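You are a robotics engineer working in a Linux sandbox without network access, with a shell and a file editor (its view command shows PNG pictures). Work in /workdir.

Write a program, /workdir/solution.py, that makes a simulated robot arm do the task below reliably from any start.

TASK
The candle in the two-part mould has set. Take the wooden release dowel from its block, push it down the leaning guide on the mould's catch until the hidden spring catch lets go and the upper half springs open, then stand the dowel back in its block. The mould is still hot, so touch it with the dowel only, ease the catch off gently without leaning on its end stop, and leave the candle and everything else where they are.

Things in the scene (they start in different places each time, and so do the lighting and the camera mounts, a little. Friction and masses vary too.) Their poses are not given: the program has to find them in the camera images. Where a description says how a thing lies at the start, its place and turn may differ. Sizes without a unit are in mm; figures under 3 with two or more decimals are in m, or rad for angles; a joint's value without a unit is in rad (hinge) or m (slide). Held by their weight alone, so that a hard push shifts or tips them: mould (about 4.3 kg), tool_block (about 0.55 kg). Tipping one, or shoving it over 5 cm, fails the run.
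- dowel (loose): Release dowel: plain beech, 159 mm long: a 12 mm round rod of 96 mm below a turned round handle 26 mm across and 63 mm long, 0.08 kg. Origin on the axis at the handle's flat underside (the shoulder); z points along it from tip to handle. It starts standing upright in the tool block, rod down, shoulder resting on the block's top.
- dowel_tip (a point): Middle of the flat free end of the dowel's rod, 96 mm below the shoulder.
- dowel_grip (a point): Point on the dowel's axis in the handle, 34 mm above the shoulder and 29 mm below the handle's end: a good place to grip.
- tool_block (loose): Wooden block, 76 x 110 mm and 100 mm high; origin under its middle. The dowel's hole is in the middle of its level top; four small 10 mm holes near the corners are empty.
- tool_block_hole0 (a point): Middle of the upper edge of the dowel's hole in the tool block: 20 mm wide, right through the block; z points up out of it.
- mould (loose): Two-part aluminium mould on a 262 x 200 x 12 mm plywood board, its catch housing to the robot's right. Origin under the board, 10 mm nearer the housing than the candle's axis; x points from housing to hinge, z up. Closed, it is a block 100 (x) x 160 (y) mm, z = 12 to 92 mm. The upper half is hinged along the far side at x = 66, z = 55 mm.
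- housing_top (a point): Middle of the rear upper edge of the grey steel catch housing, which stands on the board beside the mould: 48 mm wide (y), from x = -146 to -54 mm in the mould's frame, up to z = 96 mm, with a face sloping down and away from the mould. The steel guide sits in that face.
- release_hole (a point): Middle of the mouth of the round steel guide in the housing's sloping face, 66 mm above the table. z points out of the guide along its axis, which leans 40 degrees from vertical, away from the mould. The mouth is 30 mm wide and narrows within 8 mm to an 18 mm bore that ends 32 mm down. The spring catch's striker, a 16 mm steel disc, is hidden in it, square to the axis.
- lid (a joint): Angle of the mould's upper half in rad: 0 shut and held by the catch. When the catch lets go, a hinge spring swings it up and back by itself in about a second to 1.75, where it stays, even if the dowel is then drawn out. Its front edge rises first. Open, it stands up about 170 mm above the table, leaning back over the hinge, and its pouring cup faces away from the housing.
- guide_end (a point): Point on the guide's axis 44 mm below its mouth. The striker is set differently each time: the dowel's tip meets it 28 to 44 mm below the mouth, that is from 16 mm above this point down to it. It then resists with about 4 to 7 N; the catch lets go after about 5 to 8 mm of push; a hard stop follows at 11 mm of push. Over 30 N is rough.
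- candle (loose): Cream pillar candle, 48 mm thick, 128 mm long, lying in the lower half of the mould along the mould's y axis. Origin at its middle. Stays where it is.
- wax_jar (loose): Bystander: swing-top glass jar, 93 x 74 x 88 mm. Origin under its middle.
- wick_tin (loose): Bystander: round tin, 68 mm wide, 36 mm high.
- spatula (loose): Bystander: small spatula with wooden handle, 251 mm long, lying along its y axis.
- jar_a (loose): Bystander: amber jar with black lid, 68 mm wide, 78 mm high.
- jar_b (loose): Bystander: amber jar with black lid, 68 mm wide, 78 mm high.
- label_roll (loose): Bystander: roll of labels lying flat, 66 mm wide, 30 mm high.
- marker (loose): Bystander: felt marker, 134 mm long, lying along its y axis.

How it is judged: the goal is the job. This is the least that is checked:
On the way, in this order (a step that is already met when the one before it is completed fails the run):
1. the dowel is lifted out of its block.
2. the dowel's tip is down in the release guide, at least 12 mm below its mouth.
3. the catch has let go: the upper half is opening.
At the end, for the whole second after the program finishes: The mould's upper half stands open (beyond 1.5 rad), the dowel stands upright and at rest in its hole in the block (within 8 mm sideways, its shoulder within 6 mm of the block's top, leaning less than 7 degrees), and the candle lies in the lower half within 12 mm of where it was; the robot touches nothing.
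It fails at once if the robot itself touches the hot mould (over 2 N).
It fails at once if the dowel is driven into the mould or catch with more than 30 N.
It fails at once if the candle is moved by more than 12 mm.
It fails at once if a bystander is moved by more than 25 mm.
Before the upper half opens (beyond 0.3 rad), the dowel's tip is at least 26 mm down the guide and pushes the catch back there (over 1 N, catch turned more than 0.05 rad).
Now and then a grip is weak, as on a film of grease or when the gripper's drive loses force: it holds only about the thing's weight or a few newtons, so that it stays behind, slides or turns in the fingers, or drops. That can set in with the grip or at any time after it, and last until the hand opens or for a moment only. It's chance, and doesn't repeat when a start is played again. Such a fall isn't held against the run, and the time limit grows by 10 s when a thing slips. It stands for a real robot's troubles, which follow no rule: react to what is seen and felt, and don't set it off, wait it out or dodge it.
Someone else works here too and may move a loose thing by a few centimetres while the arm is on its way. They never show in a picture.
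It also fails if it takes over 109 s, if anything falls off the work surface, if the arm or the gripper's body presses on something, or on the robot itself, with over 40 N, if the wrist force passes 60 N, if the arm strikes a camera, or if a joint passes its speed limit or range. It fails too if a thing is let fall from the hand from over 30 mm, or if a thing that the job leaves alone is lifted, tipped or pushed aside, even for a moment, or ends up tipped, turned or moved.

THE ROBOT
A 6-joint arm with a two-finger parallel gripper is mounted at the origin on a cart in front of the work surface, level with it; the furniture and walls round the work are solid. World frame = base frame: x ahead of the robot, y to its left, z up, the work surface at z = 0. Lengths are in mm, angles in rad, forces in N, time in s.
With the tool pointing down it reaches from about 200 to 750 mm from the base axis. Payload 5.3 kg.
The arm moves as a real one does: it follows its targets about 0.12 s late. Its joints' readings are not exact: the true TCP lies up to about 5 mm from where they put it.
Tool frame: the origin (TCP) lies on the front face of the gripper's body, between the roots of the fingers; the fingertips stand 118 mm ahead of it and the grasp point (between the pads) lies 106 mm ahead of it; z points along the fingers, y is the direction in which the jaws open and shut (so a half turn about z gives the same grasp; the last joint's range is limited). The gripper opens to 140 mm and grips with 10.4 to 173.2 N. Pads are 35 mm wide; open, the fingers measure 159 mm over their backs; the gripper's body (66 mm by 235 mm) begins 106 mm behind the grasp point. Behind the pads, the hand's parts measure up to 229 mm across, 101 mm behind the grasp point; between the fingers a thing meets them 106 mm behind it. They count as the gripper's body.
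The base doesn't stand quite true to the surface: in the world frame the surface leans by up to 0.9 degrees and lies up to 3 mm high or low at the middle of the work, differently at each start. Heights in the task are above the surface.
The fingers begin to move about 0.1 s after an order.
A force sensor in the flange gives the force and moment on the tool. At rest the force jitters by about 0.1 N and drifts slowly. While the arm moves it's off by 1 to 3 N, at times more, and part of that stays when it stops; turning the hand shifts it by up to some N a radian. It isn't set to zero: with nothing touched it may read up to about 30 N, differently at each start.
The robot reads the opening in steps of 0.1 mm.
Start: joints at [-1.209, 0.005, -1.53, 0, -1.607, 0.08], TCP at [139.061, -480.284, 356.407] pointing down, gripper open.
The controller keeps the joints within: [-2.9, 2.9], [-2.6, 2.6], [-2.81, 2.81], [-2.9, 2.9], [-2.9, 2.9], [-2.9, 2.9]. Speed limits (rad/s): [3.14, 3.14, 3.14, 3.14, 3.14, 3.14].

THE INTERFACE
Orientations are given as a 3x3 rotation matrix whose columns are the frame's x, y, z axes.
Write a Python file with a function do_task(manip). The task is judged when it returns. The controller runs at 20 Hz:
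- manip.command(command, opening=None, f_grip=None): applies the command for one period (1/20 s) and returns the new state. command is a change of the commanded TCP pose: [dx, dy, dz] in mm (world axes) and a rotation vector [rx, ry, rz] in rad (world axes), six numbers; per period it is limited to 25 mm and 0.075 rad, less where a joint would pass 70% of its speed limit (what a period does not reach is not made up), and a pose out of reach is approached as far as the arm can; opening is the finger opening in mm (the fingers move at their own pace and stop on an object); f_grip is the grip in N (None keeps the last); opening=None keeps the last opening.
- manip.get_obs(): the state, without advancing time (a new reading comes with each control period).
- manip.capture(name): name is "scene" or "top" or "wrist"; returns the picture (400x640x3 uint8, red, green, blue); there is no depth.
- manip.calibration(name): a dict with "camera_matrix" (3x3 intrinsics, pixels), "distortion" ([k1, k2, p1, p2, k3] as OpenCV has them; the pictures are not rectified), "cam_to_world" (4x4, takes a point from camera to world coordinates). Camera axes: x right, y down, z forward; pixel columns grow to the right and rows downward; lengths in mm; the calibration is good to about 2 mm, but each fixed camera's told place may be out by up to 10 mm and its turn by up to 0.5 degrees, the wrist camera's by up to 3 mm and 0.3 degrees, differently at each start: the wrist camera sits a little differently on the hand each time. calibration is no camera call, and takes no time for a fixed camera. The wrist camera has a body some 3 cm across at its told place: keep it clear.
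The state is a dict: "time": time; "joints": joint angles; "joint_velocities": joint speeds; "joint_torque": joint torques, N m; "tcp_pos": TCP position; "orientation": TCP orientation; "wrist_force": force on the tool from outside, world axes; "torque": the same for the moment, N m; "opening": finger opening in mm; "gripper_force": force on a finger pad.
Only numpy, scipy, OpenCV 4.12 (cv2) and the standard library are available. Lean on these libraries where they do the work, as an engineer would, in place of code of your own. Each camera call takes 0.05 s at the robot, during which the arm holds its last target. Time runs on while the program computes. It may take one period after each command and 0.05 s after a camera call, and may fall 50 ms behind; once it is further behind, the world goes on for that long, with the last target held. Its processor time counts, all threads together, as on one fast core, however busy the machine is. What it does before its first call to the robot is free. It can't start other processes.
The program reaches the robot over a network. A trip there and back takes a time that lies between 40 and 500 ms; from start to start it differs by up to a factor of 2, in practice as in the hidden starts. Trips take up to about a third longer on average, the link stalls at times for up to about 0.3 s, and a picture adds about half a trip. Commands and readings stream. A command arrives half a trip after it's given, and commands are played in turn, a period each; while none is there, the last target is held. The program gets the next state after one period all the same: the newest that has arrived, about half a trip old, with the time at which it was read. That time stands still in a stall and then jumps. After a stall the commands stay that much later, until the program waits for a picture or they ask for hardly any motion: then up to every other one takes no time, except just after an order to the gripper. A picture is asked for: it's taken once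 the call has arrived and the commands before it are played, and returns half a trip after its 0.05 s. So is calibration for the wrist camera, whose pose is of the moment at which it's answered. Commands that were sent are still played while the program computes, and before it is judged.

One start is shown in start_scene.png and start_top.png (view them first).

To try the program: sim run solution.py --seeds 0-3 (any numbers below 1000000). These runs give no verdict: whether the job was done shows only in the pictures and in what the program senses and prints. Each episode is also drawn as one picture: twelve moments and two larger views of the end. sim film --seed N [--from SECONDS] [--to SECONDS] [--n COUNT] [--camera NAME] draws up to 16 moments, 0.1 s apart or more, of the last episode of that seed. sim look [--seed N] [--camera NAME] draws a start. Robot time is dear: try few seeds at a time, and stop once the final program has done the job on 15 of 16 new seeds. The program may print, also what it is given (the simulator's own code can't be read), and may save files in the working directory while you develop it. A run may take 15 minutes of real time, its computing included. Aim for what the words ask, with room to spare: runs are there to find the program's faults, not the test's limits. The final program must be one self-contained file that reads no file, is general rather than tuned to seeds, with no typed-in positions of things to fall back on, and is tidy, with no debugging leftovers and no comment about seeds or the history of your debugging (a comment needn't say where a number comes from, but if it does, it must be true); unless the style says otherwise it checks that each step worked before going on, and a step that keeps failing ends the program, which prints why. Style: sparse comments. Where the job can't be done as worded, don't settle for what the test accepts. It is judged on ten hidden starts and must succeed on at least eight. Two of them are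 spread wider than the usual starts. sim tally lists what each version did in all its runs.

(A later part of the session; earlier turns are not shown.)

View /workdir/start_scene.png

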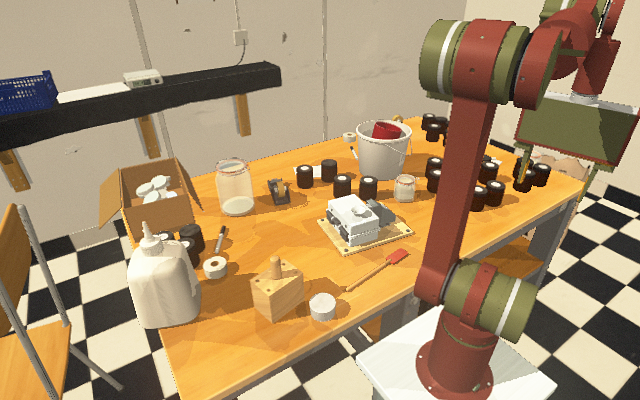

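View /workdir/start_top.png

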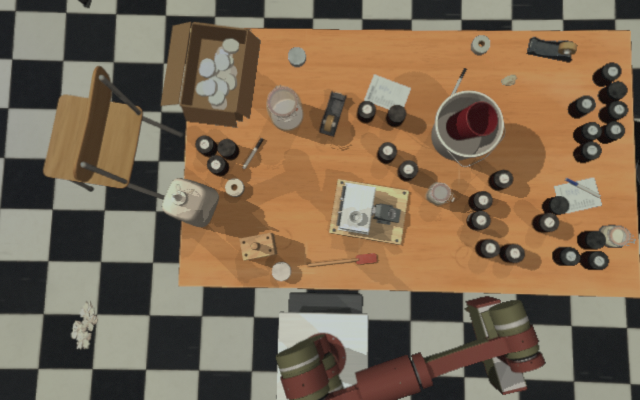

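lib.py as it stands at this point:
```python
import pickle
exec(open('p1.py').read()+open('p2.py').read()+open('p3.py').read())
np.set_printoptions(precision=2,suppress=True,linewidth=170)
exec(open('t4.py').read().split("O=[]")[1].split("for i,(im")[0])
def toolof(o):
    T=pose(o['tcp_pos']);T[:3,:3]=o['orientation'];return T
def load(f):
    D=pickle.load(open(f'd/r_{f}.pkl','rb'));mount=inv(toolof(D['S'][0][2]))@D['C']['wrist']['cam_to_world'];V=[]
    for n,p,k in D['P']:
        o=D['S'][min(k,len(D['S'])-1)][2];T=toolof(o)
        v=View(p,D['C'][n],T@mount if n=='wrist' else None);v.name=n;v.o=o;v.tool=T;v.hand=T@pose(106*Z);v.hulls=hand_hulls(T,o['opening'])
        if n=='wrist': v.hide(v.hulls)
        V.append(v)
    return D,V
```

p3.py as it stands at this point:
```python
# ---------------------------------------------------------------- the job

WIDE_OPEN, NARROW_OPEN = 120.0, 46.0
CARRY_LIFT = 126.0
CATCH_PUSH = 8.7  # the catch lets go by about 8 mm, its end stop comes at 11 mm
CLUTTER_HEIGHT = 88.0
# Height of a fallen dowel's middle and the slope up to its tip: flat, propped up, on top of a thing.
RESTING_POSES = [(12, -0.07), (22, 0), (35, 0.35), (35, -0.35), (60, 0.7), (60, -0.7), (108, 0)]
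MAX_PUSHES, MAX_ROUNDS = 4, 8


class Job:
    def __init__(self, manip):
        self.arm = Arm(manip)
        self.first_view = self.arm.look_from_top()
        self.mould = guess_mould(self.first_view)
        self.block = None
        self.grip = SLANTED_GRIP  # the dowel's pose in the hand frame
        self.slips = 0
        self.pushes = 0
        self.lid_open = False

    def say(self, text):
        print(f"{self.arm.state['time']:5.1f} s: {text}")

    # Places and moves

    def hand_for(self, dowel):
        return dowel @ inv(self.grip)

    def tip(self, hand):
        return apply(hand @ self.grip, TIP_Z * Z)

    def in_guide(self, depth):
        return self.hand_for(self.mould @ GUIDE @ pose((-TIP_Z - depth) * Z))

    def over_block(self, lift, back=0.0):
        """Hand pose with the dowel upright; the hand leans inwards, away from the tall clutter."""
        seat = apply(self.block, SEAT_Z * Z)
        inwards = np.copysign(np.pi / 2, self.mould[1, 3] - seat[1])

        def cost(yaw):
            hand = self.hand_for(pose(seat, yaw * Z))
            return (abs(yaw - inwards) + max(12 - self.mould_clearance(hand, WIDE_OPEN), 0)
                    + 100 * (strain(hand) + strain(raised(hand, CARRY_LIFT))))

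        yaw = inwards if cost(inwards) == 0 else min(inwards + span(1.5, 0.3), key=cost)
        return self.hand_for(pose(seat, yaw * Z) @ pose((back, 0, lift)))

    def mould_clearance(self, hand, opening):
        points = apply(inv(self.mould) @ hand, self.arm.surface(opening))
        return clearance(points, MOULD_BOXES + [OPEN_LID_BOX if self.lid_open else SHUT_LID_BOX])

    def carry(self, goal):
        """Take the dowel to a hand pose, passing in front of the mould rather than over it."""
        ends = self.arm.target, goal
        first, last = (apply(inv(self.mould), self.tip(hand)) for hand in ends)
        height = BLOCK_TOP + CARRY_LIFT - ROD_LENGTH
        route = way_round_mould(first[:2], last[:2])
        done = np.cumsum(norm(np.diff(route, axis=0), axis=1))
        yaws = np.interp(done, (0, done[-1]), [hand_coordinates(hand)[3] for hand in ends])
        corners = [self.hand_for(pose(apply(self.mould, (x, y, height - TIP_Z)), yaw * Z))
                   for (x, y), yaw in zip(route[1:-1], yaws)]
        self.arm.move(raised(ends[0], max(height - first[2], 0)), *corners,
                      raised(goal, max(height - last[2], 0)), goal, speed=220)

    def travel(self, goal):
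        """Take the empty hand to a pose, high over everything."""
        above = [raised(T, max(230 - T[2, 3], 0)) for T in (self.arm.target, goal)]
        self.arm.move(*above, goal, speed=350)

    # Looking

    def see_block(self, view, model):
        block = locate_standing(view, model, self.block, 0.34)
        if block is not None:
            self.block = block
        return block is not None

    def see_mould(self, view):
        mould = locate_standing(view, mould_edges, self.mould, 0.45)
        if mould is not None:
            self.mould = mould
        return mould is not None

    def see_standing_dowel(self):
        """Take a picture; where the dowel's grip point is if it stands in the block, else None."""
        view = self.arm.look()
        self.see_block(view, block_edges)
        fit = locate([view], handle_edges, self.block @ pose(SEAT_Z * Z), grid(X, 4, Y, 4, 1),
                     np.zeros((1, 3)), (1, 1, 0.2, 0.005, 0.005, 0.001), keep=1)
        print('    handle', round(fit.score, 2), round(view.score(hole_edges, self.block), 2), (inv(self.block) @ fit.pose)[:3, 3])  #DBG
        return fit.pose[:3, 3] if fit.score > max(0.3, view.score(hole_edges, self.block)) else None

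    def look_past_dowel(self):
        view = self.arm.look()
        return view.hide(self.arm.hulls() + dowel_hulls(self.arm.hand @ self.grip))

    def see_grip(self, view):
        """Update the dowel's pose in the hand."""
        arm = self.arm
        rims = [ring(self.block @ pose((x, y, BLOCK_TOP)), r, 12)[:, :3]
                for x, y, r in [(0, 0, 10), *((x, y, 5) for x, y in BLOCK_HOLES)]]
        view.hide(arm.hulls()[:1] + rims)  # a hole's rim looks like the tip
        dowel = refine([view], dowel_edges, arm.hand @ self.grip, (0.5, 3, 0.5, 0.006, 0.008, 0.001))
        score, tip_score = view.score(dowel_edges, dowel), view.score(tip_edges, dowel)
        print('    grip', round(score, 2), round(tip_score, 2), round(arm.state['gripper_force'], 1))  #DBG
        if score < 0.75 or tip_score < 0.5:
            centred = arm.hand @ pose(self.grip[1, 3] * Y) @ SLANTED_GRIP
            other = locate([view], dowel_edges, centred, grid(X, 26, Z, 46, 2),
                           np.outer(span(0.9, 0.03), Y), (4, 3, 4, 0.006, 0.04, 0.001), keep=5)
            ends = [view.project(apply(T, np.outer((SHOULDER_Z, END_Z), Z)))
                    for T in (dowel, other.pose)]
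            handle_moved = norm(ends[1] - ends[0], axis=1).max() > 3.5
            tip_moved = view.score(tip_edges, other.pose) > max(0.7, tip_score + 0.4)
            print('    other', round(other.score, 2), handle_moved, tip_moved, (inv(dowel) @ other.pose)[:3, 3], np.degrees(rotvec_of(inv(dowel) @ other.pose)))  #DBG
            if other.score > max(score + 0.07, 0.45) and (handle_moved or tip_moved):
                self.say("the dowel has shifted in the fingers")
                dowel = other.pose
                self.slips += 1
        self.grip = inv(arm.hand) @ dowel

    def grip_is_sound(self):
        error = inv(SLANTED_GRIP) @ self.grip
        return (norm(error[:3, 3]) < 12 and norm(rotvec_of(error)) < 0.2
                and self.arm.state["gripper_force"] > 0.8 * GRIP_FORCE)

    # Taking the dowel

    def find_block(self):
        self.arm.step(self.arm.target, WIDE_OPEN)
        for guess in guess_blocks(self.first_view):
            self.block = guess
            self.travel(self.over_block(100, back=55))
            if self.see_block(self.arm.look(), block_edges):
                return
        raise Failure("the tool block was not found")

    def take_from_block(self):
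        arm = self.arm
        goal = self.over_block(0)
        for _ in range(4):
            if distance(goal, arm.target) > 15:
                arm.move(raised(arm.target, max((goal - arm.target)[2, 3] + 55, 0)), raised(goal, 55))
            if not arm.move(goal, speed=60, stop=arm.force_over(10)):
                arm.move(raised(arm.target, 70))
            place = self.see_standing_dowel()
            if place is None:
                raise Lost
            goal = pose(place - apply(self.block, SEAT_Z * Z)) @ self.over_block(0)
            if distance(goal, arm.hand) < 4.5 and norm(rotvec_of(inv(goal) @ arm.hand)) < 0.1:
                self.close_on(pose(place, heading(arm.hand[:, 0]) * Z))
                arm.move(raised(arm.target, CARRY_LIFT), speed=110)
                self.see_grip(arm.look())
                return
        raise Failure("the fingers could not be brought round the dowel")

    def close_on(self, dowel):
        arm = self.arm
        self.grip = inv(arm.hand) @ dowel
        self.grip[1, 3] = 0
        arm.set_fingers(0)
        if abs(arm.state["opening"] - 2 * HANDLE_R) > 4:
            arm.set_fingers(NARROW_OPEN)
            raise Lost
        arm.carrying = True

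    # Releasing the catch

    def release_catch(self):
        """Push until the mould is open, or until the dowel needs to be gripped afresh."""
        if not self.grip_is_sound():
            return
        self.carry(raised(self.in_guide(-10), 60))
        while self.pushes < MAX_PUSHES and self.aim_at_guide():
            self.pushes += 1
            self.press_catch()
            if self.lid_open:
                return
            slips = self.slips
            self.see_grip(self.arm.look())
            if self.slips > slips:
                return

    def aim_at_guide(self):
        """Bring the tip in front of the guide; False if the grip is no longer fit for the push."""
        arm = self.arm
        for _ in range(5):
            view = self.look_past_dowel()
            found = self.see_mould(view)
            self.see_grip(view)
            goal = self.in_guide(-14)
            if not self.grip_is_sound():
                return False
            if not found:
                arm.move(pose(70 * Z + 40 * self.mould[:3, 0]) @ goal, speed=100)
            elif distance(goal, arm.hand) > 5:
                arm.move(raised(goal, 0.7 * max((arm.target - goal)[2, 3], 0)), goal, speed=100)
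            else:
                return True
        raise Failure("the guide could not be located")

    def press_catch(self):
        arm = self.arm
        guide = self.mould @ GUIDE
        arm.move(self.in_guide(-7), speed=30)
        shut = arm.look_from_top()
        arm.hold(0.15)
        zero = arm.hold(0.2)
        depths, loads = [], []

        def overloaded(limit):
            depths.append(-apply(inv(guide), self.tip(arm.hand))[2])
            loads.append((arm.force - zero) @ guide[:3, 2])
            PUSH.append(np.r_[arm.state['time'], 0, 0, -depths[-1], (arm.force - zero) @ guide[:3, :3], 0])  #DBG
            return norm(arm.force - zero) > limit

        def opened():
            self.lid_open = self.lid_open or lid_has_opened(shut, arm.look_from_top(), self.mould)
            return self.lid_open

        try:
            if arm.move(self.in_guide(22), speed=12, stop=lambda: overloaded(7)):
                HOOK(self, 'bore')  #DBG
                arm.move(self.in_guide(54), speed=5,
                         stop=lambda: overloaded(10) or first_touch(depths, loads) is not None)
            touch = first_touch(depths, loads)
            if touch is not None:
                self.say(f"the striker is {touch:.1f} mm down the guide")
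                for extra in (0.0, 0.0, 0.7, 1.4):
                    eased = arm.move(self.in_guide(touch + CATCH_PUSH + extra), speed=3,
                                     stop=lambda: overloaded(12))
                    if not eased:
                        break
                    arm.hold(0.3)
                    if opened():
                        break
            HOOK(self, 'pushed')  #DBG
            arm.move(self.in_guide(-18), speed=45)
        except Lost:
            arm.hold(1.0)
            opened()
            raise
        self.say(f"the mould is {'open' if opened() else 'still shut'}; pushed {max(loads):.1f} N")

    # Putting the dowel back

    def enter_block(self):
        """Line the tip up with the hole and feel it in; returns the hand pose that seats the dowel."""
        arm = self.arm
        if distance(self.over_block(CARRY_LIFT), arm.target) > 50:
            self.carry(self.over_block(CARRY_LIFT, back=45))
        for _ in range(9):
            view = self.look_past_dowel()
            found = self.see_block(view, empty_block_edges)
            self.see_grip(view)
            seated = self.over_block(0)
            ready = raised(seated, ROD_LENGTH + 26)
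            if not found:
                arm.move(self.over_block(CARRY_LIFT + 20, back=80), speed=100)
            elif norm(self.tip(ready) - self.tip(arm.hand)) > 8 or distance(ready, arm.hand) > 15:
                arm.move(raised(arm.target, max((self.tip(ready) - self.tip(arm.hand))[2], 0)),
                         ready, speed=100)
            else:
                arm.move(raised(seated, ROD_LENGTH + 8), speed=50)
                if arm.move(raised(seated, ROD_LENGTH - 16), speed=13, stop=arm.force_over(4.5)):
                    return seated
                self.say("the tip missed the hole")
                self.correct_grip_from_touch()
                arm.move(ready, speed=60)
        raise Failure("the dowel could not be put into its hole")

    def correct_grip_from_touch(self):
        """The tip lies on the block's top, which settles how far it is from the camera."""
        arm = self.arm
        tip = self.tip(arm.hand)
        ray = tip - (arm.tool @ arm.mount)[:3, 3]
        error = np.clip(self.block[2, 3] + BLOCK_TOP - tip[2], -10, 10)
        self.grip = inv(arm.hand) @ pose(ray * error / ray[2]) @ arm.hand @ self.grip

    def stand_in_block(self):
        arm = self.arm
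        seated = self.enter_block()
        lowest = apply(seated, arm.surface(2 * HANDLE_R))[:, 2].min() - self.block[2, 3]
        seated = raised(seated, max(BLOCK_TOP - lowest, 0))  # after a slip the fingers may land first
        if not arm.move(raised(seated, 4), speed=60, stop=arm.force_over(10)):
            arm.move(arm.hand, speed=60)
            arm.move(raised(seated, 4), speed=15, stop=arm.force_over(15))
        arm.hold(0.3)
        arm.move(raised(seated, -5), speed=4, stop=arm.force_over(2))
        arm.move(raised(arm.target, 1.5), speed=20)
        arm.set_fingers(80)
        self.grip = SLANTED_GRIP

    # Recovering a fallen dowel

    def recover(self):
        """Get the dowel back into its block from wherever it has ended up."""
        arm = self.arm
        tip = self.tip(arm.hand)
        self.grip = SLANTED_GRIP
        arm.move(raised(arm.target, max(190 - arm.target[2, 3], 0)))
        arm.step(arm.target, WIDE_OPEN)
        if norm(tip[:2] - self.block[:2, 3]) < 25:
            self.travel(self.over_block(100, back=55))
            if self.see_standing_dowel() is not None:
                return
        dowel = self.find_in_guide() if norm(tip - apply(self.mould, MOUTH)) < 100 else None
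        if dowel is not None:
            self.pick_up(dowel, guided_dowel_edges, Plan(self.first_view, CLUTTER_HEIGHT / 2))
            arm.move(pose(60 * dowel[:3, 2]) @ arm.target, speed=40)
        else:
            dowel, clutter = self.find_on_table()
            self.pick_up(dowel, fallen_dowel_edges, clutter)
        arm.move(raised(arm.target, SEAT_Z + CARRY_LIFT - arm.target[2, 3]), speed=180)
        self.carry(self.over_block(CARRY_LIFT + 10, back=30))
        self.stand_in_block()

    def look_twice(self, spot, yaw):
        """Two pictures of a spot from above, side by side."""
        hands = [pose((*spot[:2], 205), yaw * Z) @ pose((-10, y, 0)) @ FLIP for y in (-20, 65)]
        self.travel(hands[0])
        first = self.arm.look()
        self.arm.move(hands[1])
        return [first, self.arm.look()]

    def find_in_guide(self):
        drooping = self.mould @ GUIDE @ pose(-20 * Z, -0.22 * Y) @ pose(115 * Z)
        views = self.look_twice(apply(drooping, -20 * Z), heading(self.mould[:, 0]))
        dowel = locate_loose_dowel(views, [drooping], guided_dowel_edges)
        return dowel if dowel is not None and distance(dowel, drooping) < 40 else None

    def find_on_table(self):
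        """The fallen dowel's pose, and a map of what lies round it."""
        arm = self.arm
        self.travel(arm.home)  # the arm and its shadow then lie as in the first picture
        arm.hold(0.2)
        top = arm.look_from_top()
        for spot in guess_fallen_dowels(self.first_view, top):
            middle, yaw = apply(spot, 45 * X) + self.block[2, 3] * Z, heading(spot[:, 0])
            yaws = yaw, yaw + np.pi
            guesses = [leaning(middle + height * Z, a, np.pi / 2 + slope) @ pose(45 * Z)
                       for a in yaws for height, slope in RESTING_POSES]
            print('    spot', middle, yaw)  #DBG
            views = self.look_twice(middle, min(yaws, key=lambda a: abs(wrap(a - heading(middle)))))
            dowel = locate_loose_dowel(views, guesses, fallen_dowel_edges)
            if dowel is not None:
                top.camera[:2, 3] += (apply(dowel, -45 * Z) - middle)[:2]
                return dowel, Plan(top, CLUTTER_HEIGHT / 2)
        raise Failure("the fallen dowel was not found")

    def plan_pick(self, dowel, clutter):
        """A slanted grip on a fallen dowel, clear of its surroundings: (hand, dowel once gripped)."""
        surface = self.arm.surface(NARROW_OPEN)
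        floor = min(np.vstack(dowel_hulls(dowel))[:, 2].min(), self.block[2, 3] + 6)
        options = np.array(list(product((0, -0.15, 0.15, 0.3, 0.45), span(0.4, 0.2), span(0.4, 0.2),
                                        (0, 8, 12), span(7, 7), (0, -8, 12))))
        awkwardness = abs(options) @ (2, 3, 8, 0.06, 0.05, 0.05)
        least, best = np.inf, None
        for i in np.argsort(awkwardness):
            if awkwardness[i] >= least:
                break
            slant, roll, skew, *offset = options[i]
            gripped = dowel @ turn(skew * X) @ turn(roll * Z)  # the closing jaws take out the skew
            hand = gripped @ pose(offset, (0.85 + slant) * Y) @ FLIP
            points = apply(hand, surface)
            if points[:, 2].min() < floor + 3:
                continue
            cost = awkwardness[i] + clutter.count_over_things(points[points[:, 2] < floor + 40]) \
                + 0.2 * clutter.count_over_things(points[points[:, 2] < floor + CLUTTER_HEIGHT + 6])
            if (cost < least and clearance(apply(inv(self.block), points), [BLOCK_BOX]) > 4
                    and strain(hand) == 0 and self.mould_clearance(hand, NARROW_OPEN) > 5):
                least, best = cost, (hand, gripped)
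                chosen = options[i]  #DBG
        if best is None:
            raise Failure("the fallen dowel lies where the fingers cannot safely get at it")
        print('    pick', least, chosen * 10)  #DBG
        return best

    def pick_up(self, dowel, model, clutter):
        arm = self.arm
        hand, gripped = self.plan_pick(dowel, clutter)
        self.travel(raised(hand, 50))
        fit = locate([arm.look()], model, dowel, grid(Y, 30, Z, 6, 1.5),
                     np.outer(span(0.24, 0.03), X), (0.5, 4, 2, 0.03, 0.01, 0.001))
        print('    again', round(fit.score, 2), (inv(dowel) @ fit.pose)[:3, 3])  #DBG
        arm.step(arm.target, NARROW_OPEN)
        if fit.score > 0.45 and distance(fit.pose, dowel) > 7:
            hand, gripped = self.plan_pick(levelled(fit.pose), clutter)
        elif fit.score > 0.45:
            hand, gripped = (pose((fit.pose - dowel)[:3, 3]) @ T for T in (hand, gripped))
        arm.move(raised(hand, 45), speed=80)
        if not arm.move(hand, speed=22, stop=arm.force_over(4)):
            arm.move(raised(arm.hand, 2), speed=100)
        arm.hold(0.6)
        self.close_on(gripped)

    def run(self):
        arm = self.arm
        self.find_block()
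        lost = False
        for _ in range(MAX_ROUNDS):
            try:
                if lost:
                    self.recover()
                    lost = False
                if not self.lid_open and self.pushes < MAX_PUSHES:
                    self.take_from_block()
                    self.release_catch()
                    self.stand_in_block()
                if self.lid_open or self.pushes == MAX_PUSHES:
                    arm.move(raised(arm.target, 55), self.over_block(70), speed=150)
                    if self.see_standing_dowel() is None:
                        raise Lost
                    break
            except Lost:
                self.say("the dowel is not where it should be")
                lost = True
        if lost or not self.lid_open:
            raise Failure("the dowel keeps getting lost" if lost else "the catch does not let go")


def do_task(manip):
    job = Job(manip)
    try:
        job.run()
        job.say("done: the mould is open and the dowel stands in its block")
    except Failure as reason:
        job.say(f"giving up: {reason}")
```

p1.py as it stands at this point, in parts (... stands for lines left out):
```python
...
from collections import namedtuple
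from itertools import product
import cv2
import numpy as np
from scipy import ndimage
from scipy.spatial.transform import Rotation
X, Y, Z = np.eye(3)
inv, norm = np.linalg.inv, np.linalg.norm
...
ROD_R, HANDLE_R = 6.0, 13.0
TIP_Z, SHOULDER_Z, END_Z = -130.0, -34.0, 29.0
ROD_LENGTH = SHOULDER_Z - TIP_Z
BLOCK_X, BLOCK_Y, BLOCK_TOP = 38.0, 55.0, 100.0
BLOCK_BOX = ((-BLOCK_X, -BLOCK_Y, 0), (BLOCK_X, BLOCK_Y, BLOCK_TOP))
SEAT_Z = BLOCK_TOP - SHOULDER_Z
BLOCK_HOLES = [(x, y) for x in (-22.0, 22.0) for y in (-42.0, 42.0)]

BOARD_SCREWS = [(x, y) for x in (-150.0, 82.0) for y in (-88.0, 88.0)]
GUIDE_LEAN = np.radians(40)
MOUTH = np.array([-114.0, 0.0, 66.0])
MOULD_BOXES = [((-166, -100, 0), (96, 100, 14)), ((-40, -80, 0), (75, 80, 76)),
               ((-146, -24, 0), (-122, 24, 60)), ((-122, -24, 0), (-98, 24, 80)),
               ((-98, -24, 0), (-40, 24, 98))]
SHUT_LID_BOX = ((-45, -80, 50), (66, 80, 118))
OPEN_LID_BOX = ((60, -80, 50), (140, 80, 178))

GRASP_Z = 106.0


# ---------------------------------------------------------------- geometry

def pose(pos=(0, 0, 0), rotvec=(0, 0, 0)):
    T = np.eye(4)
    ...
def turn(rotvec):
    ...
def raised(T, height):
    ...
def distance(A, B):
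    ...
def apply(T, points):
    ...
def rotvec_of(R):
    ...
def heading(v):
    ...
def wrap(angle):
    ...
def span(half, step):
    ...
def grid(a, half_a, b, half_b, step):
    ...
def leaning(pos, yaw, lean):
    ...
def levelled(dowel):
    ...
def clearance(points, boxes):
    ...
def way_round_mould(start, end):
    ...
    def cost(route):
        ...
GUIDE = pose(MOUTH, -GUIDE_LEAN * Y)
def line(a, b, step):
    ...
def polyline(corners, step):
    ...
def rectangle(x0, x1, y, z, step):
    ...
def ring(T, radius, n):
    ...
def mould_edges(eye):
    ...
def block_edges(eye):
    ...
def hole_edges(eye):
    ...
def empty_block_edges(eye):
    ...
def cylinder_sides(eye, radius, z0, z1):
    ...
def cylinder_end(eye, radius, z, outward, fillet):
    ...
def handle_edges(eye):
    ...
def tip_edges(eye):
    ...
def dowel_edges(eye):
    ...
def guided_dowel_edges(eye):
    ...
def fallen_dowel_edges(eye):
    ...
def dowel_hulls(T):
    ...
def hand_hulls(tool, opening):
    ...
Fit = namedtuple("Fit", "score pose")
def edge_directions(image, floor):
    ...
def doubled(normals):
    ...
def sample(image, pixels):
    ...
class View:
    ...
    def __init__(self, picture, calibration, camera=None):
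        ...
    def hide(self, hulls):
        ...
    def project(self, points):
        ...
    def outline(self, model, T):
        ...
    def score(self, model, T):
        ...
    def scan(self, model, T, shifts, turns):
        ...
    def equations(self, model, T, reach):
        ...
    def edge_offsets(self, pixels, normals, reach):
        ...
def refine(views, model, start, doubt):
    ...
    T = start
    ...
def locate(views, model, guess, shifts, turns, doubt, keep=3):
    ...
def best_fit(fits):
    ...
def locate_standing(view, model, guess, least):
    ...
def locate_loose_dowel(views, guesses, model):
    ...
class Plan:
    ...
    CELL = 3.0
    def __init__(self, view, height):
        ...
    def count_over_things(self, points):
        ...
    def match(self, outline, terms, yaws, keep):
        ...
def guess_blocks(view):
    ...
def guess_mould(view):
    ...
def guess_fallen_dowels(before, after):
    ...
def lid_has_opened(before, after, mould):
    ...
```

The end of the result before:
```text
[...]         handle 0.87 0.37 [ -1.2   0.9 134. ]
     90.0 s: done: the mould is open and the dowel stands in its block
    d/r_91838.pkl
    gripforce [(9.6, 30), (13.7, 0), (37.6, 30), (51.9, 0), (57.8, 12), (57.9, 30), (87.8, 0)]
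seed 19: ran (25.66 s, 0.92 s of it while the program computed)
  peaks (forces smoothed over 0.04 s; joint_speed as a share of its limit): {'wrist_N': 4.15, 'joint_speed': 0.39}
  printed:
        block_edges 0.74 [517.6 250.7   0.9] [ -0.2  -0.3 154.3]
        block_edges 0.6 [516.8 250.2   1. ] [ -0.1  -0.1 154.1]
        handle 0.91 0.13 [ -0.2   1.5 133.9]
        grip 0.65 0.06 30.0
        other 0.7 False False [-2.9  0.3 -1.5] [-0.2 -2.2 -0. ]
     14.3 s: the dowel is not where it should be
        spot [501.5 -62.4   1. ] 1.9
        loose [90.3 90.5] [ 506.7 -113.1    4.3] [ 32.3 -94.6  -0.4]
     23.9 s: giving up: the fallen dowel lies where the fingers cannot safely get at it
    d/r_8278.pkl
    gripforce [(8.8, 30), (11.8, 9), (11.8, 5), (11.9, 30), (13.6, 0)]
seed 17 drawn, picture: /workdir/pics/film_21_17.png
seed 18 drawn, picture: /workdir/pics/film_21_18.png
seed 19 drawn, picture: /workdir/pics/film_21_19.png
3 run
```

```bash
cd /workdir; cat > t9.py <<'E'
from lib import *
D,V=load(40448)
for _,op,o in [s for s in D['S'] if 30<s[2]['time']<35][::4]: print('  %.2f'%o['time'],'%.1f %.1f'%(o['opening'],o['gripper_force']),apply(toolof(o),106*Z),o['wrist_force'])
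O=[]
for f,ts in((40448,(25,30,84.5)),(91838,(27,31,43)),(8278,(18,22,23.5))):
    D,V=load(f);print([round(v.o['time'],1) for v in V])
    O.append(np.hstack([draw(min(V,key=lambda v:abs(v.o['time']-t)),[],40,0,520,340,1) for t in ts]))
cv2.imwrite('m.png',np.vstack(O))
E
python3 t9.py; sim film --seed 17 --from 31 --to 35 --n 12 --camera wrist
```

View /workdir/m.png

View /workdir/pics/part_1_17.png

```text
  30.08 120.0 0.0 [ 542.74 -136.    228.88] [ 7.75  1.35 -1.09]
  30.23 120.0 0.0 [ 540.65 -138.97  230.8 ] [ 6.39  0.49 -1.64]
  30.48 120.0 0.0 [ 538.53 -143.98  231.01] [ 6.99  1.3  -1.92]
  30.64 120.0 0.0 [ 536.18 -151.79  231.63] [ 5.81  0.54 -2.76]
  30.88 120.0 0.0 [ 533.57 -158.13  231.58] [ 6.51  0.78 -2.48]
  31.07 120.0 0.0 [ 531.27 -163.68  231.53] [ 6.88 -0.27 -3.25]
  31.23 120.0 0.0 [ 529.48 -168.08  231.24] [ 6.8  -0.45 -3.01]
  31.48 120.0 0.0 [ 527.28 -175.03  231.88] [ 6.16 -1.08 -2.35]
  31.62 120.0 0.0 [ 525.46 -179.2   232.31] [ 5.76 -1.05 -1.93]
  31.87 120.0 0.0 [ 522.74 -185.91  232.35] [ 5.71 -0.93 -2.28]
  32.07 120.0 0.0 [ 520.53 -191.52  232.39] [ 6.87 -1.79 -2.25]
  32.24 120.0 0.0 [ 518.6  -196.44  232.4 ] [ 7.67 -1.64 -2.56]
  32.48 120.0 0.0 [ 516.86 -201.85  232.23] [ 7.39 -1.82 -1.41]
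  32.66 120.0 0.0 [ 515.85 -206.1   223.19] [ 8.52 -0.55 -0.47]
  32.88 120.0 0.0 [ 514.37 -210.33  179.21] [ 6.58 -1.56 -1.56]
  33.07 120.0 0.0 [ 514.64 -210.75  123.14] [ 7.98 -2.01 -4.28]
  34.01 120.0 3.7 [ 513.91 -211.1    72.88] [9.76 1.57 6.88]
  34.16 120.0 3.7 [ 513.9  -211.13   72.88] [9.71 1.72 7.02]
  34.39 120.0 3.7 [ 513.92 -211.13   72.93] [9.84 1.73 7.02]
  34.55 87.5 0.0 [ 513.69 -211.66   70.6 ] [ 7.41 -1.44 -2.48]
  34.80 46.5 0.0 [ 514.77 -211.2    65.45] [ 7.54 -1.94 -2.51]
[1.1, 5.4, 8.7, 12.3, 15.0, 17.4, 19.3, 23.8, 26.7, 28.7, 33.8, 42.8, 45.8, 48.0, 53.1, 59.5, 61.4, 66.1, 69.1, 70.8, 76.1, 84.9, 87.0, 89.2, 98.9, 102.3, 104.8, 107.0, 108.2, 116.7]
[1.2, 5.5, 8.7, 12.2, 14.9, 17.2, 19.1, 23.3, 26.5, 28.4, 33.6, 42.6, 44.4, 54.0, 55.6, 57.1, 60.5, 63.2, 65.1, 66.3, 74.6, 78.8, 80.7, 90.0]
[1.1, 4.9, 7.9, 11.4, 18.9, 22.0, 23.9]
picture: /workdir/pics/part_1_17.png
```

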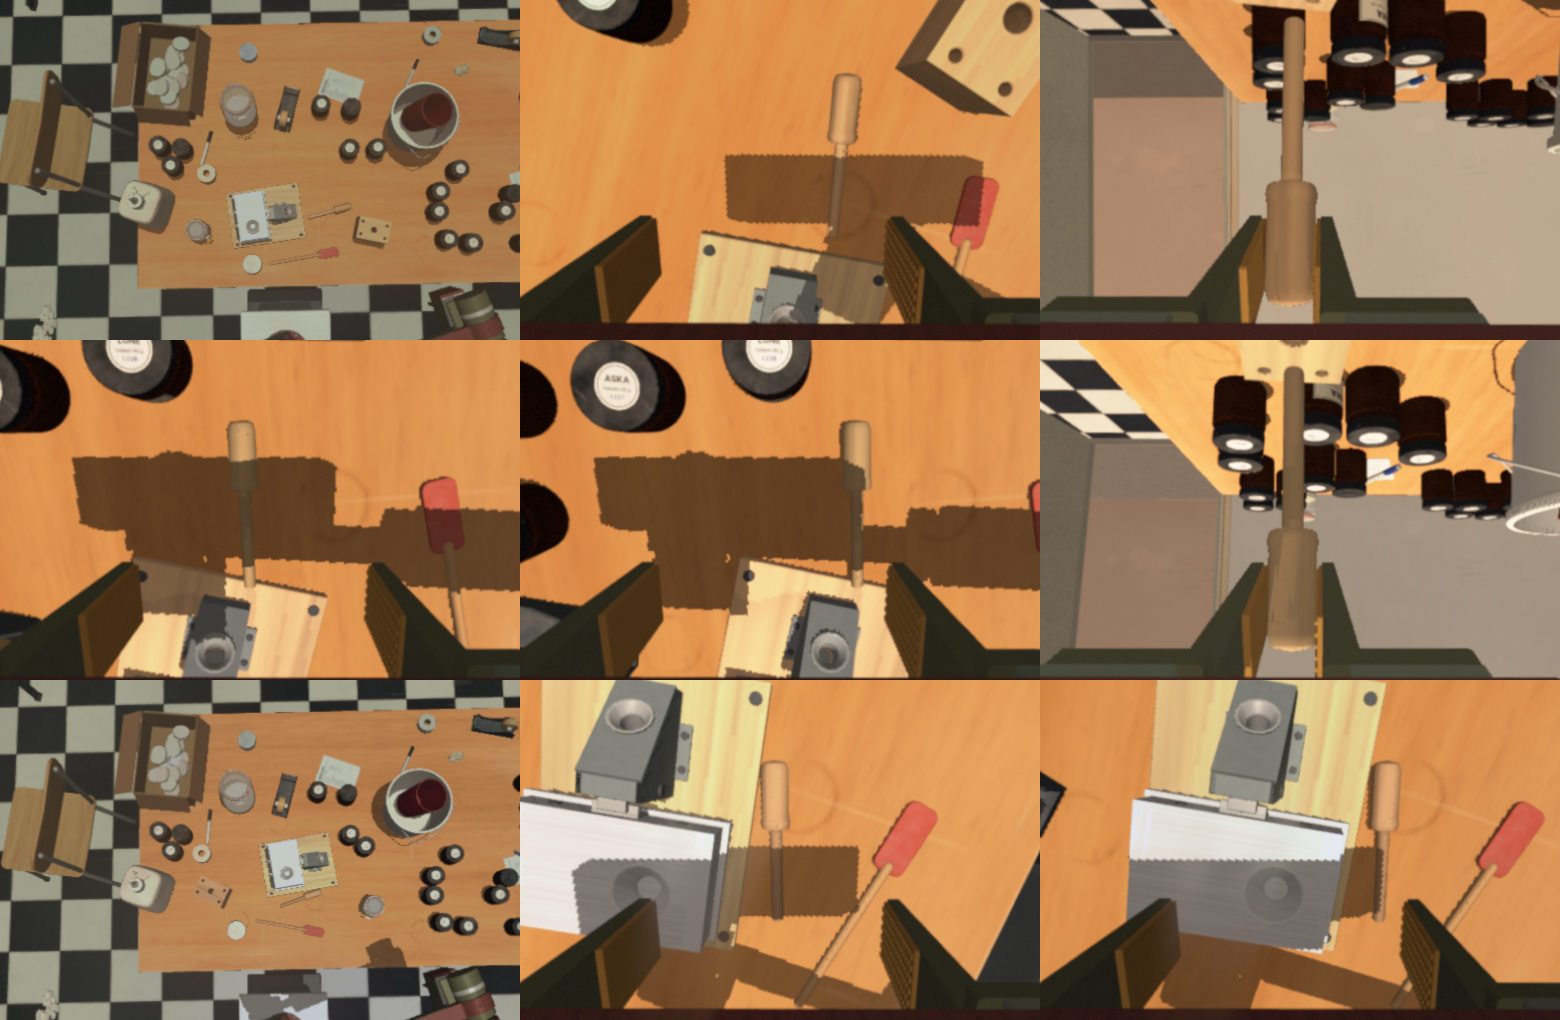

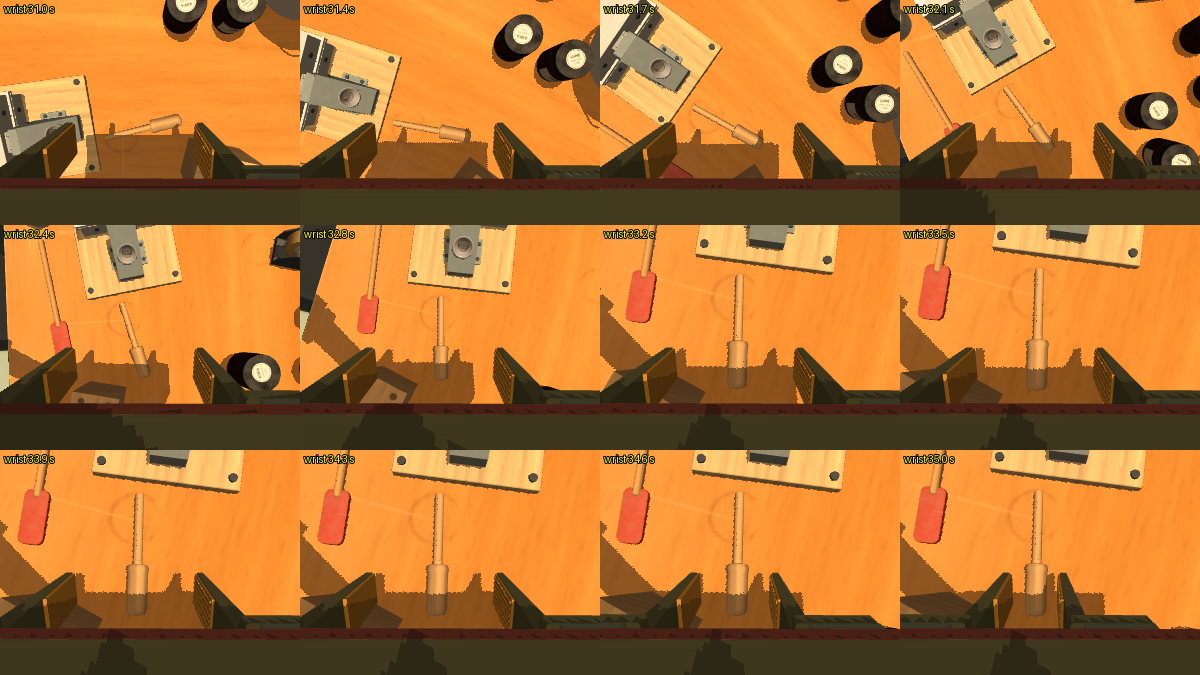

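```bash
cd /workdir; python3 - <<'E'
s=open('p3.py').read()
def rep(a,b):
    global s
    assert a in s,a
    s=s.replace(a,b)
rep("120.0, 46.0","120.0, 42.0")
rep("(0, 8, 12), span(7, 7)","(0, 9, 12), span(5, 5)")
rep("@ (2, 3, 8, 0.06,","@ (3, 3, 8, 0.06,")
rep('''            if (cost < least and clearance(apply(inv(self.block), points), [BLOCK_BOX]) > 4
                    and strain(hand) == 0 and self.mould_clearance(hand, NARROW_OPEN) > 5):
''','''            if cost < least and all(is_clear(raised(hand, h)) for h in (0, 25, 50, 90)):
''')
rep('''        least, best = np.inf, None
''','''
        def is_clear(hand):
            return (self.mould_clearance(hand, NARROW_OPEN) > 4 and strain(hand) == 0
                    and clearance(apply(inv(self.block) @ hand, surface), [BLOCK_BOX]) > 4)

        least, best = np.inf, None
''')
rep('''        self.travel(raised(hand, 50))
''','''        arm.step(arm.target, NARROW_OPEN)
        self.travel(raised(hand, 50))
''')
rep('''        arm.step(arm.target, NARROW_OPEN)
        if fit.score''','''        if fit.score''')
rep("fit = locate([arm.look()], model, dowel, grid(Y, 30, Z, 6, 1.5),","fit = locate([arm.look()], model, dowel, grid(Y, 30, Z, 9, 1.5),")
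rep("distance(fit.pose, dowel) > 7","distance(fit.pose, dowel) > 9")
rep("arm.move(raised(hand, 45), speed=80)","arm.move(raised(hand, 42), speed=80)")
rep('''            yaws = yaw, yaw + np.pi
''','')
rep("for a in yaws for","for a in (yaw, yaw + np.pi) for")
rep("self.look_twice(middle, min(yaws, key=lambda a: abs(wrap(a - heading(middle)))))","self.look_twice(middle, yaw)")
rep('''        hands = [pose((*spot[:2], 205)''','''        yaw = heading(spot) + np.clip(wrap(yaw - heading(spot)), -2.4, 2.4)
        hands = [pose((*spot[:2], 205)''')
rep('''                top.camera[:2, 3] +=''','''                if norm(middle - apply(self.mould, MOUTH)) < 200:
                    self.see_mould(views[0])
                top.camera[:2, 3] +=''')
rep("self.find_in_guide() if norm(tip - apply(self.mould, MOUTH)) < 100 else None","self.find_in_guide() if norm(tip - apply(self.mould @ GUIDE, -15 * Z)) < 45 else None")
rep("[OPEN_LID_BOX if self.lid_open else SHUT_LID_BOX]","(OPEN_LID_BOXES if self.lid_open else SHUT_LID_BOXES)")
rep('''        self.carry(self.over_block(CARRY_LIFT + 10, back=30))
''','')
rep('''        if distance(self.over_block(CARRY_LIFT), arm.target) > 50:
            self.carry(self.over_block(CARRY_LIFT, back=45))
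        for _ in range(9):
            view = self.look_past_dowel()
            found = self.see_block(view, empty_block_edges)
''','''        back = 45 + 110 * max(np.arccos(-self.grip[2, 2]) - SLANT, 0)  # brings the block into view
        if norm(self.tip(arm.target) - apply(self.block, BLOCK_TOP * Z)) > 60:
            self.carry(self.over_block(CARRY_LIFT, back))
        found = False
        for _ in range(9):
            view = self.look_past_dowel()
            found = self.see_block(view, empty_block_edges) or found
''')
rep("self.over_block(CARRY_LIFT + 20, back=80)","self.over_block(CARRY_LIFT + 20, back + 40)")
rep('''            if distance(goal, arm.target) > 15:
''','''            if distance(goal, arm.target) > 22:
''')
open('p3.py','w').write(s)
s=open('p1.py').read()
rep("SHUT_LID_BOX = ((-45, -80, 50), (66, 80, 118))","SHUT_LID_BOXES = [((-42, -80, 50), (66, 80, 94)), ((-15, 10, 90), (35, 60, 118))]")
rep("OPEN_LID_BOX = ((60, -80, 50), (140, 80, 178))","OPEN_LID_BOXES = [((60, -80, 50), (140, 80, 178))]")
rep("(96, 100, 14)","(96, 100, 13)")
open('p1.py','w').write(s)
E
cat > inj3.py <<'E'
# leave the dowel in the guide (before or after the release), or let it slide during the push
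_st={}
def HOOK(job,where):
    arm=job.arm;mode=int(job.first_view.image.sum())%3
    if 'd' in _st: return
    if where=='bore' and mode<2:
        _st['d']=1;print('INJECT',mode);arm.move(job.in_guide(27),speed=10)
        if mode==0: arm.step(arm.target,50);arm.hold(1);arm.move(job.in_guide(-25),speed=60);arm.step(arm.target,0);arm.hold(1.2)
        else: arm.step(arm.target,26.4);arm.move(job.in_guide(45),speed=15);arm.step(arm.target,0)
    if where=='pushed' and mode==2:
        _st['d']=1;print('INJECT',mode);arm.step(arm.target,50);arm.hold(1);arm.move(job.in_guide(-22),speed=60);arm.step(arm.target,0);arm.hold(1.2)
E
cat p1.py p2.py p3.py tail.py inj3.py > dev.py; sim run dev.py --seeds 20-23
```

```text
seed 20: ran (99.15 s, 0.5 s of it while the program computed)
  peaks (forces smoothed over 0.04 s; joint_speed as a share of its limit): {'wrist_N': 9.74, 'joint_speed': 0.47}
  printed:
        block_edges 0.77 [ 364.5 -383.8    2.2] [-0.3 -0.1 12.8]
        block_edges 0.72 [ 364.3 -383.9    1.8] [-0.4 -0.1 12.8]
        handle 0.68 0.03 [  0.2   1.2 134. ]
        grip 0.87 0.97 11.1
        empty_block_edges 0.92 [ 363.9 -382.9    3.1] [-0.1  0.  12.7]
        grip 0.87 0.97 11.1
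        block_edges 0.63 [ 363.8 -383.6    1.4] [-0.2 -0.  12.8]
        handle 0.69 0.01 [  0.2   1.3 134. ]
        grip 0.86 0.97 30.0
        mould_edges 0.87 [595.2 -68.1  -2.2] [-0.  -0.  91.4]
        grip 0.88 0.97 30.0
        mould_edges 0.82 [595.5 -67.6  -0.7] [-0.1 -0.1 91.5]
        grip 0.87 0.94 30.0
    INJECT 1
        lid area 0
     37.2 s: the dowel is not where it should be
        loose [82.9 85.7] [ 599.1 -269.   112.4] [  0.8 -88.3  47. ]
        pick 0.0 [0. 0. 0. 0. 0. 0.]
        again 0.88 [ 0.1 -0.6 -1.1]
        empty_block_edges 0.94 [ 362.6 -383.5    2.7] [-0.3 -0.  12.8]
        grip 0.67 -0.11 29.9
        other 0.88 False True [ 3.  -0.1  0.6] [0.4 4.8 0. ]
     53.5 s: the dowel has shifted in the fingers
        empty_block_edges 0.7 [ 363.2 -382.9    2.4] [-0.   0.  12.6]
        grip 0.89 0.97 29.9
        block_edges 0.62 [ 364.  -384.4    2.8] [-0.3 -0.1 12.7]
        handle 0.69 0.02 [  1.8   1.9 134. ]
        grip 0.87 0.97 30.0
        mould_edges 0.89 [595.  -67.8  -1.8] [-0.1  0.  91.4]
        grip 0.86 0.87 30.0
        mould_edges 0.81 [595.4 -67.4  -1.1] [-0.1 -0.1 91.4]
        grip 0.88 0.94 30.0
     79.6 s: the striker is 32.8 mm down the guide
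        lid area 8874
     83.6 s: the mould is open; pushed 5.6 N
        empty_block_edges 0.94 [ 363.9 -383.1    2.1] [-0.2 -0.  12.9]
        grip 0.86 0.97 30.0
        empty_block_edges 0.92 [ 363.4 -382.7    2.9] [-0.1  0.  12.8]
        grip 0.86 0.97 30.0
        block_edges 0.76 [ 363.4 -383.8    2.8] [-0.2 -0.  12.7]
        handle 0.67 0.08 [  0.5  -0.2 134. ]
     97.5 s: done: the mould is open and the dowel stands in its block
    d/r_42585.pkl
    gripforce [(9.1, 30), (9.3, 14), (9.4, 11), (20.1, 0), (22.4, 30), (34.7, 4), (34.7, 0), (36.2, 3), (48.0, 30), (63.2, 0), (65.7, 30), (95.4, 0)]
seed 21: ran (87.13 s, 1.97 s of it while the program computed)
  peaks (forces smoothed over 0.04 s; joint_speed as a share of its limit): {'wrist_N': 26.88, 'joint_speed': 0.33}
  printed:
        block_edges 0.84 [ 607.3 -205.6    1.6] [  0.5   0.2 160.1]
        block_edges 0.84 [ 606.2 -206.3    0.9] [  0.7   0.2 160. ]
        handle 0.95 0.29 [ -0.   -0.7 133.9]
        grip 0.86 0.97 29.7
        mould_edges 0.84 [568.8 146.2  -3. ] [ 0.2  0.1 73.9]
        grip 0.85 0.96 29.7
        mould_edges 0.83 [568.3 146.6  -3.2] [ 0.3  0.1 73.7]
        grip 0.85 0.97 29.7
     21.7 s: the striker is 30.4 mm down the guide
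        lid area 10134
    INJECT 2
     28.4 s: the dowel is not where it should be
        loose [43.8 41.5] [512.4 -81.3  95.9] [-12.2 -73.2  67. ]
        spot [513.  -64.6   0.9] 1.2999999999999998
        loose [82.3 81.8] [ 490.  -122.4   15.2] [-27.9 -96.   -3.5]
        mould_edges 0.88 [567.4 147.   -3.2] [ 0.2  0.  73.7]
        pick 1.8900000000000001 [ 4.5  0.   0.  90.   0.   0. ]
        again 0.85 [-0.2 -0.1  0.1]
        empty_block_edges 0.7 [ 606. -203.    1.] [  0.4   0.2 160.4]
        grip 0.8 0.8 30.0
        empty_block_edges 0.11 [ 602.1 -206.4    0.7] [ -0.    0.  164.4]
        empty_block_edges 0.19 [ 642.4 -300.5    0.2] [   0.    -0.  -171.5]
        grip 0.68 -0.04 30.0
        other 0.84 False True [-1.6  0.1  0.3] [0.2 2.7 0. ]
     55.2 s: the dowel has shifted in the fingers
     57.4 s: the tip missed the hole
        empty_block_edges 0.24 [ 605.2 -207.3    1.1] [ -0.    0.  161.5]
        empty_block_edges 0.24 [ 641.2 -290.     1. ] [  -0.     0.1 -170.9]
        grip 0.83 0.89 30.0
     61.2 s: the tip missed the hole
        empty_block_edges 0.24 [ 605.4 -207.3    1. ] [ -0.    0.  161.4]
        empty_block_edges 0.26 [ 641.  -289.4    2. ] [   0.     0.  -170.9]
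        grip 0.65 0.89 30.0
        other 0.84 True False [-4.8  0.5 -1. ] [-0.2 -1.4 -0. ]
     63.2 s: the dowel has shifted in the fingers
     65.5 s: the tip missed the hole
        empty_block_edges 0.23 [ 604.3 -205.7    1. ] [  0.    0.  161.8]
        empty_block_edges 0.27 [ 643.1 -303.1   -0.2] [   0.1    0.1 -171.6]
        grip 0.82 0.89 30.0
     69.2 s: the tip missed the hole
        empty_block_edges 0.26 [ 605.6 -207.3    1.2] [ -0.    0.  161.2]
        empty_block_edges 0.26 [ 605.6 -207.3    1.2] [ -0.    0.  161.2]
        grip 0.66 0.89 30.0
        other 0.84 True False [-4.8  0.5 -0.9] [-0.2 -1.4  0. ]
     70.9 s: the dowel has shifted in the fingers
     73.1 s: the tip missed the hole
        empty_block_edges 0.23 [ 603.8 -207.     0.8] [ -0.    0.  162.9]
        empty_block_edges 0.25 [ 640.6 -288.6    2.2] [   0.     0.  -170.9]
        grip 0.83 0.89 30.0
     76.9 s: the tip missed the hole
        empty_block_edges 0.24 [ 605.4 -207.3    0.9] [ -0.    0.  161.4]
        empty_block_edges 0.24 [ 605.4 -207.3    0.9] [ -0.    0.  161.4]
        grip 0.66 0.89 30.0
        other 0.84 True False [-5.2  0.6 -0.9] [-0.2 -1.7 -0. ]
     78.6 s: the dowel has shifted in the fingers
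     80.8 s: the tip missed the hole
        empty_block_edges 0.23 [ 605.  -206.5    1. ] [  0.    0.  161.5]
        empty_block_edges 0.29 [ 643.5 -303.5   -1.1] [   0.1    0.1 -171.5]
        grip 0.84 0.89 30.0
     84.7 s: the tip missed the hole
     85.4 s: giving up: the dowel could not be put into its hole
    d/r_94072.pkl
    gripforce [(8.9, 30), (24.9, 0), (48.1, 30), (48.3, 19), (48.3, 15), (49.0, 30)]
seed 22: ran (57.44 s, 0.53 s of it while the program computed)
  peaks (forces smoothed over 0.04 s; joint_speed as a share of its limit): {'wrist_N': 5.64, 'joint_speed': 0.39}
  printed:
        block_edges 0.74 [ 476.3 -175.2   -2.8] [ 0.   0.4 36.1]
        block_edges 0.76 [ 475.9 -175.5   -2.6] [ 0.1  0.5 36. ]
        handle 0.91 0.23 [  0.8   0.7 134. ]
        grip 0.86 0.89 29.8
        mould_edges 0.88 [621.   81.4  -8.2] [ 0.3  0.1 96.6]
        grip 0.86 0.91 29.8
        mould_edges 0.89 [620.5  81.2  -7.4] [ 0.3  0.1 96.9]
        grip 0.86 0.95 29.8
     23.3 s: the striker is 39.2 mm down the guide
        lid area 9621
    INJECT 2
     29.9 s: the dowel is not where it should be
        loose [75.1 87. ] [ 641.  -130.    98.9] [  6.9 -92.9  36.3]
        pick 0.0 [0. 0. 0. 0. 0. 0.]
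        again 0.78 [-0.   1.1 -1.6]
        empty_block_edges 0.91 [ 475.5 -176.2   -2.9] [-0.   0.3 36.2]
        grip 0.72 0.01 30.0
        other 0.82 True True [-5.4  0.5 -1. ] [-0.   2.3  0. ]
     45.4 s: the dowel has shifted in the fingers
        empty_block_edges 0.71 [ 475.9 -175.3   -2.8] [-0.   0.1 36.2]
        grip 0.85 0.81 30.0
        block_edges 0.72 [ 476.8 -170.4   -2.4] [ 0.   0.3 36.1]
        handle 0.73 0.03 [  3.    2.5 134. ]
     55.8 s: done: the mould is open and the dowel stands in its block
    d/r_97464.pkl
    gripforce [(8.8, 30), (26.3, 0), (39.9, 30), (53.9, 0)]
seed 23: ran (47.82 s, 1.01 s of it while the program computed)
  peaks (forces smoothed over 0.04 s; joint_speed as a share of its limit): {'wrist_N': 5.28, 'joint_speed': 0.3}
  printed:
        block_edges 0.69 [ 588.1 -257.3    4.4] [ -0.1   0.2 170.8]
        block_edges 0.69 [ 587.7 -257.     4.5] [ -0.1   0.3 170.9]
        handle 0.7 0.3 [  0.1   0.9 134. ]
        grip 0.71 0.13 29.9
        other 0.82 False False [-8.8  0.5 -4.4] [-0.4 -8.7  0. ]
        mould_edges 0.86 [583.3 113.6  -1.6] [ 0.1 -0.1 86.1]
        grip 0.85 0.94 29.9
        mould_edges 0.85 [584.8 113.5  -1.3] [ 0.1 -0.2 86.3]
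        grip 0.84 0.94 29.9
     24.0 s: the striker is 34.5 mm down the guide
        lid area 10521
    INJECT 2
     30.8 s: the dowel is not where it should be
        loose [41.1 47.1] [ 574.8 -137.    97. ] [  4.5 -64.9  76. ]
        spot [ 562.6 -153.7    4.5] 1.4000000000000001
        loose [81.1 80.4] [ 563.8 -164.9   12.6] [ -9.2 -98.8 -12.8]
        mould_edges 0.61 [584.6 114.3  -1.3] [ 0. -0. 86.]
     45.8 s: giving up: the fallen dowel lies where the fingers cannot safely get at it
    d/r_21425.pkl
    gripforce [(9.6, 30), (27.3, 0)]
seed 20 drawn, picture: /workdir/pics/film_25_20.png
seed 21 drawn, picture: /workdir/pics/film_25_21.png
seed 22 drawn, picture: /workdir/pics/film_25_22.png
seed 23 drawn, picture: /workdir/pics/film_25_23.png
4 run
```

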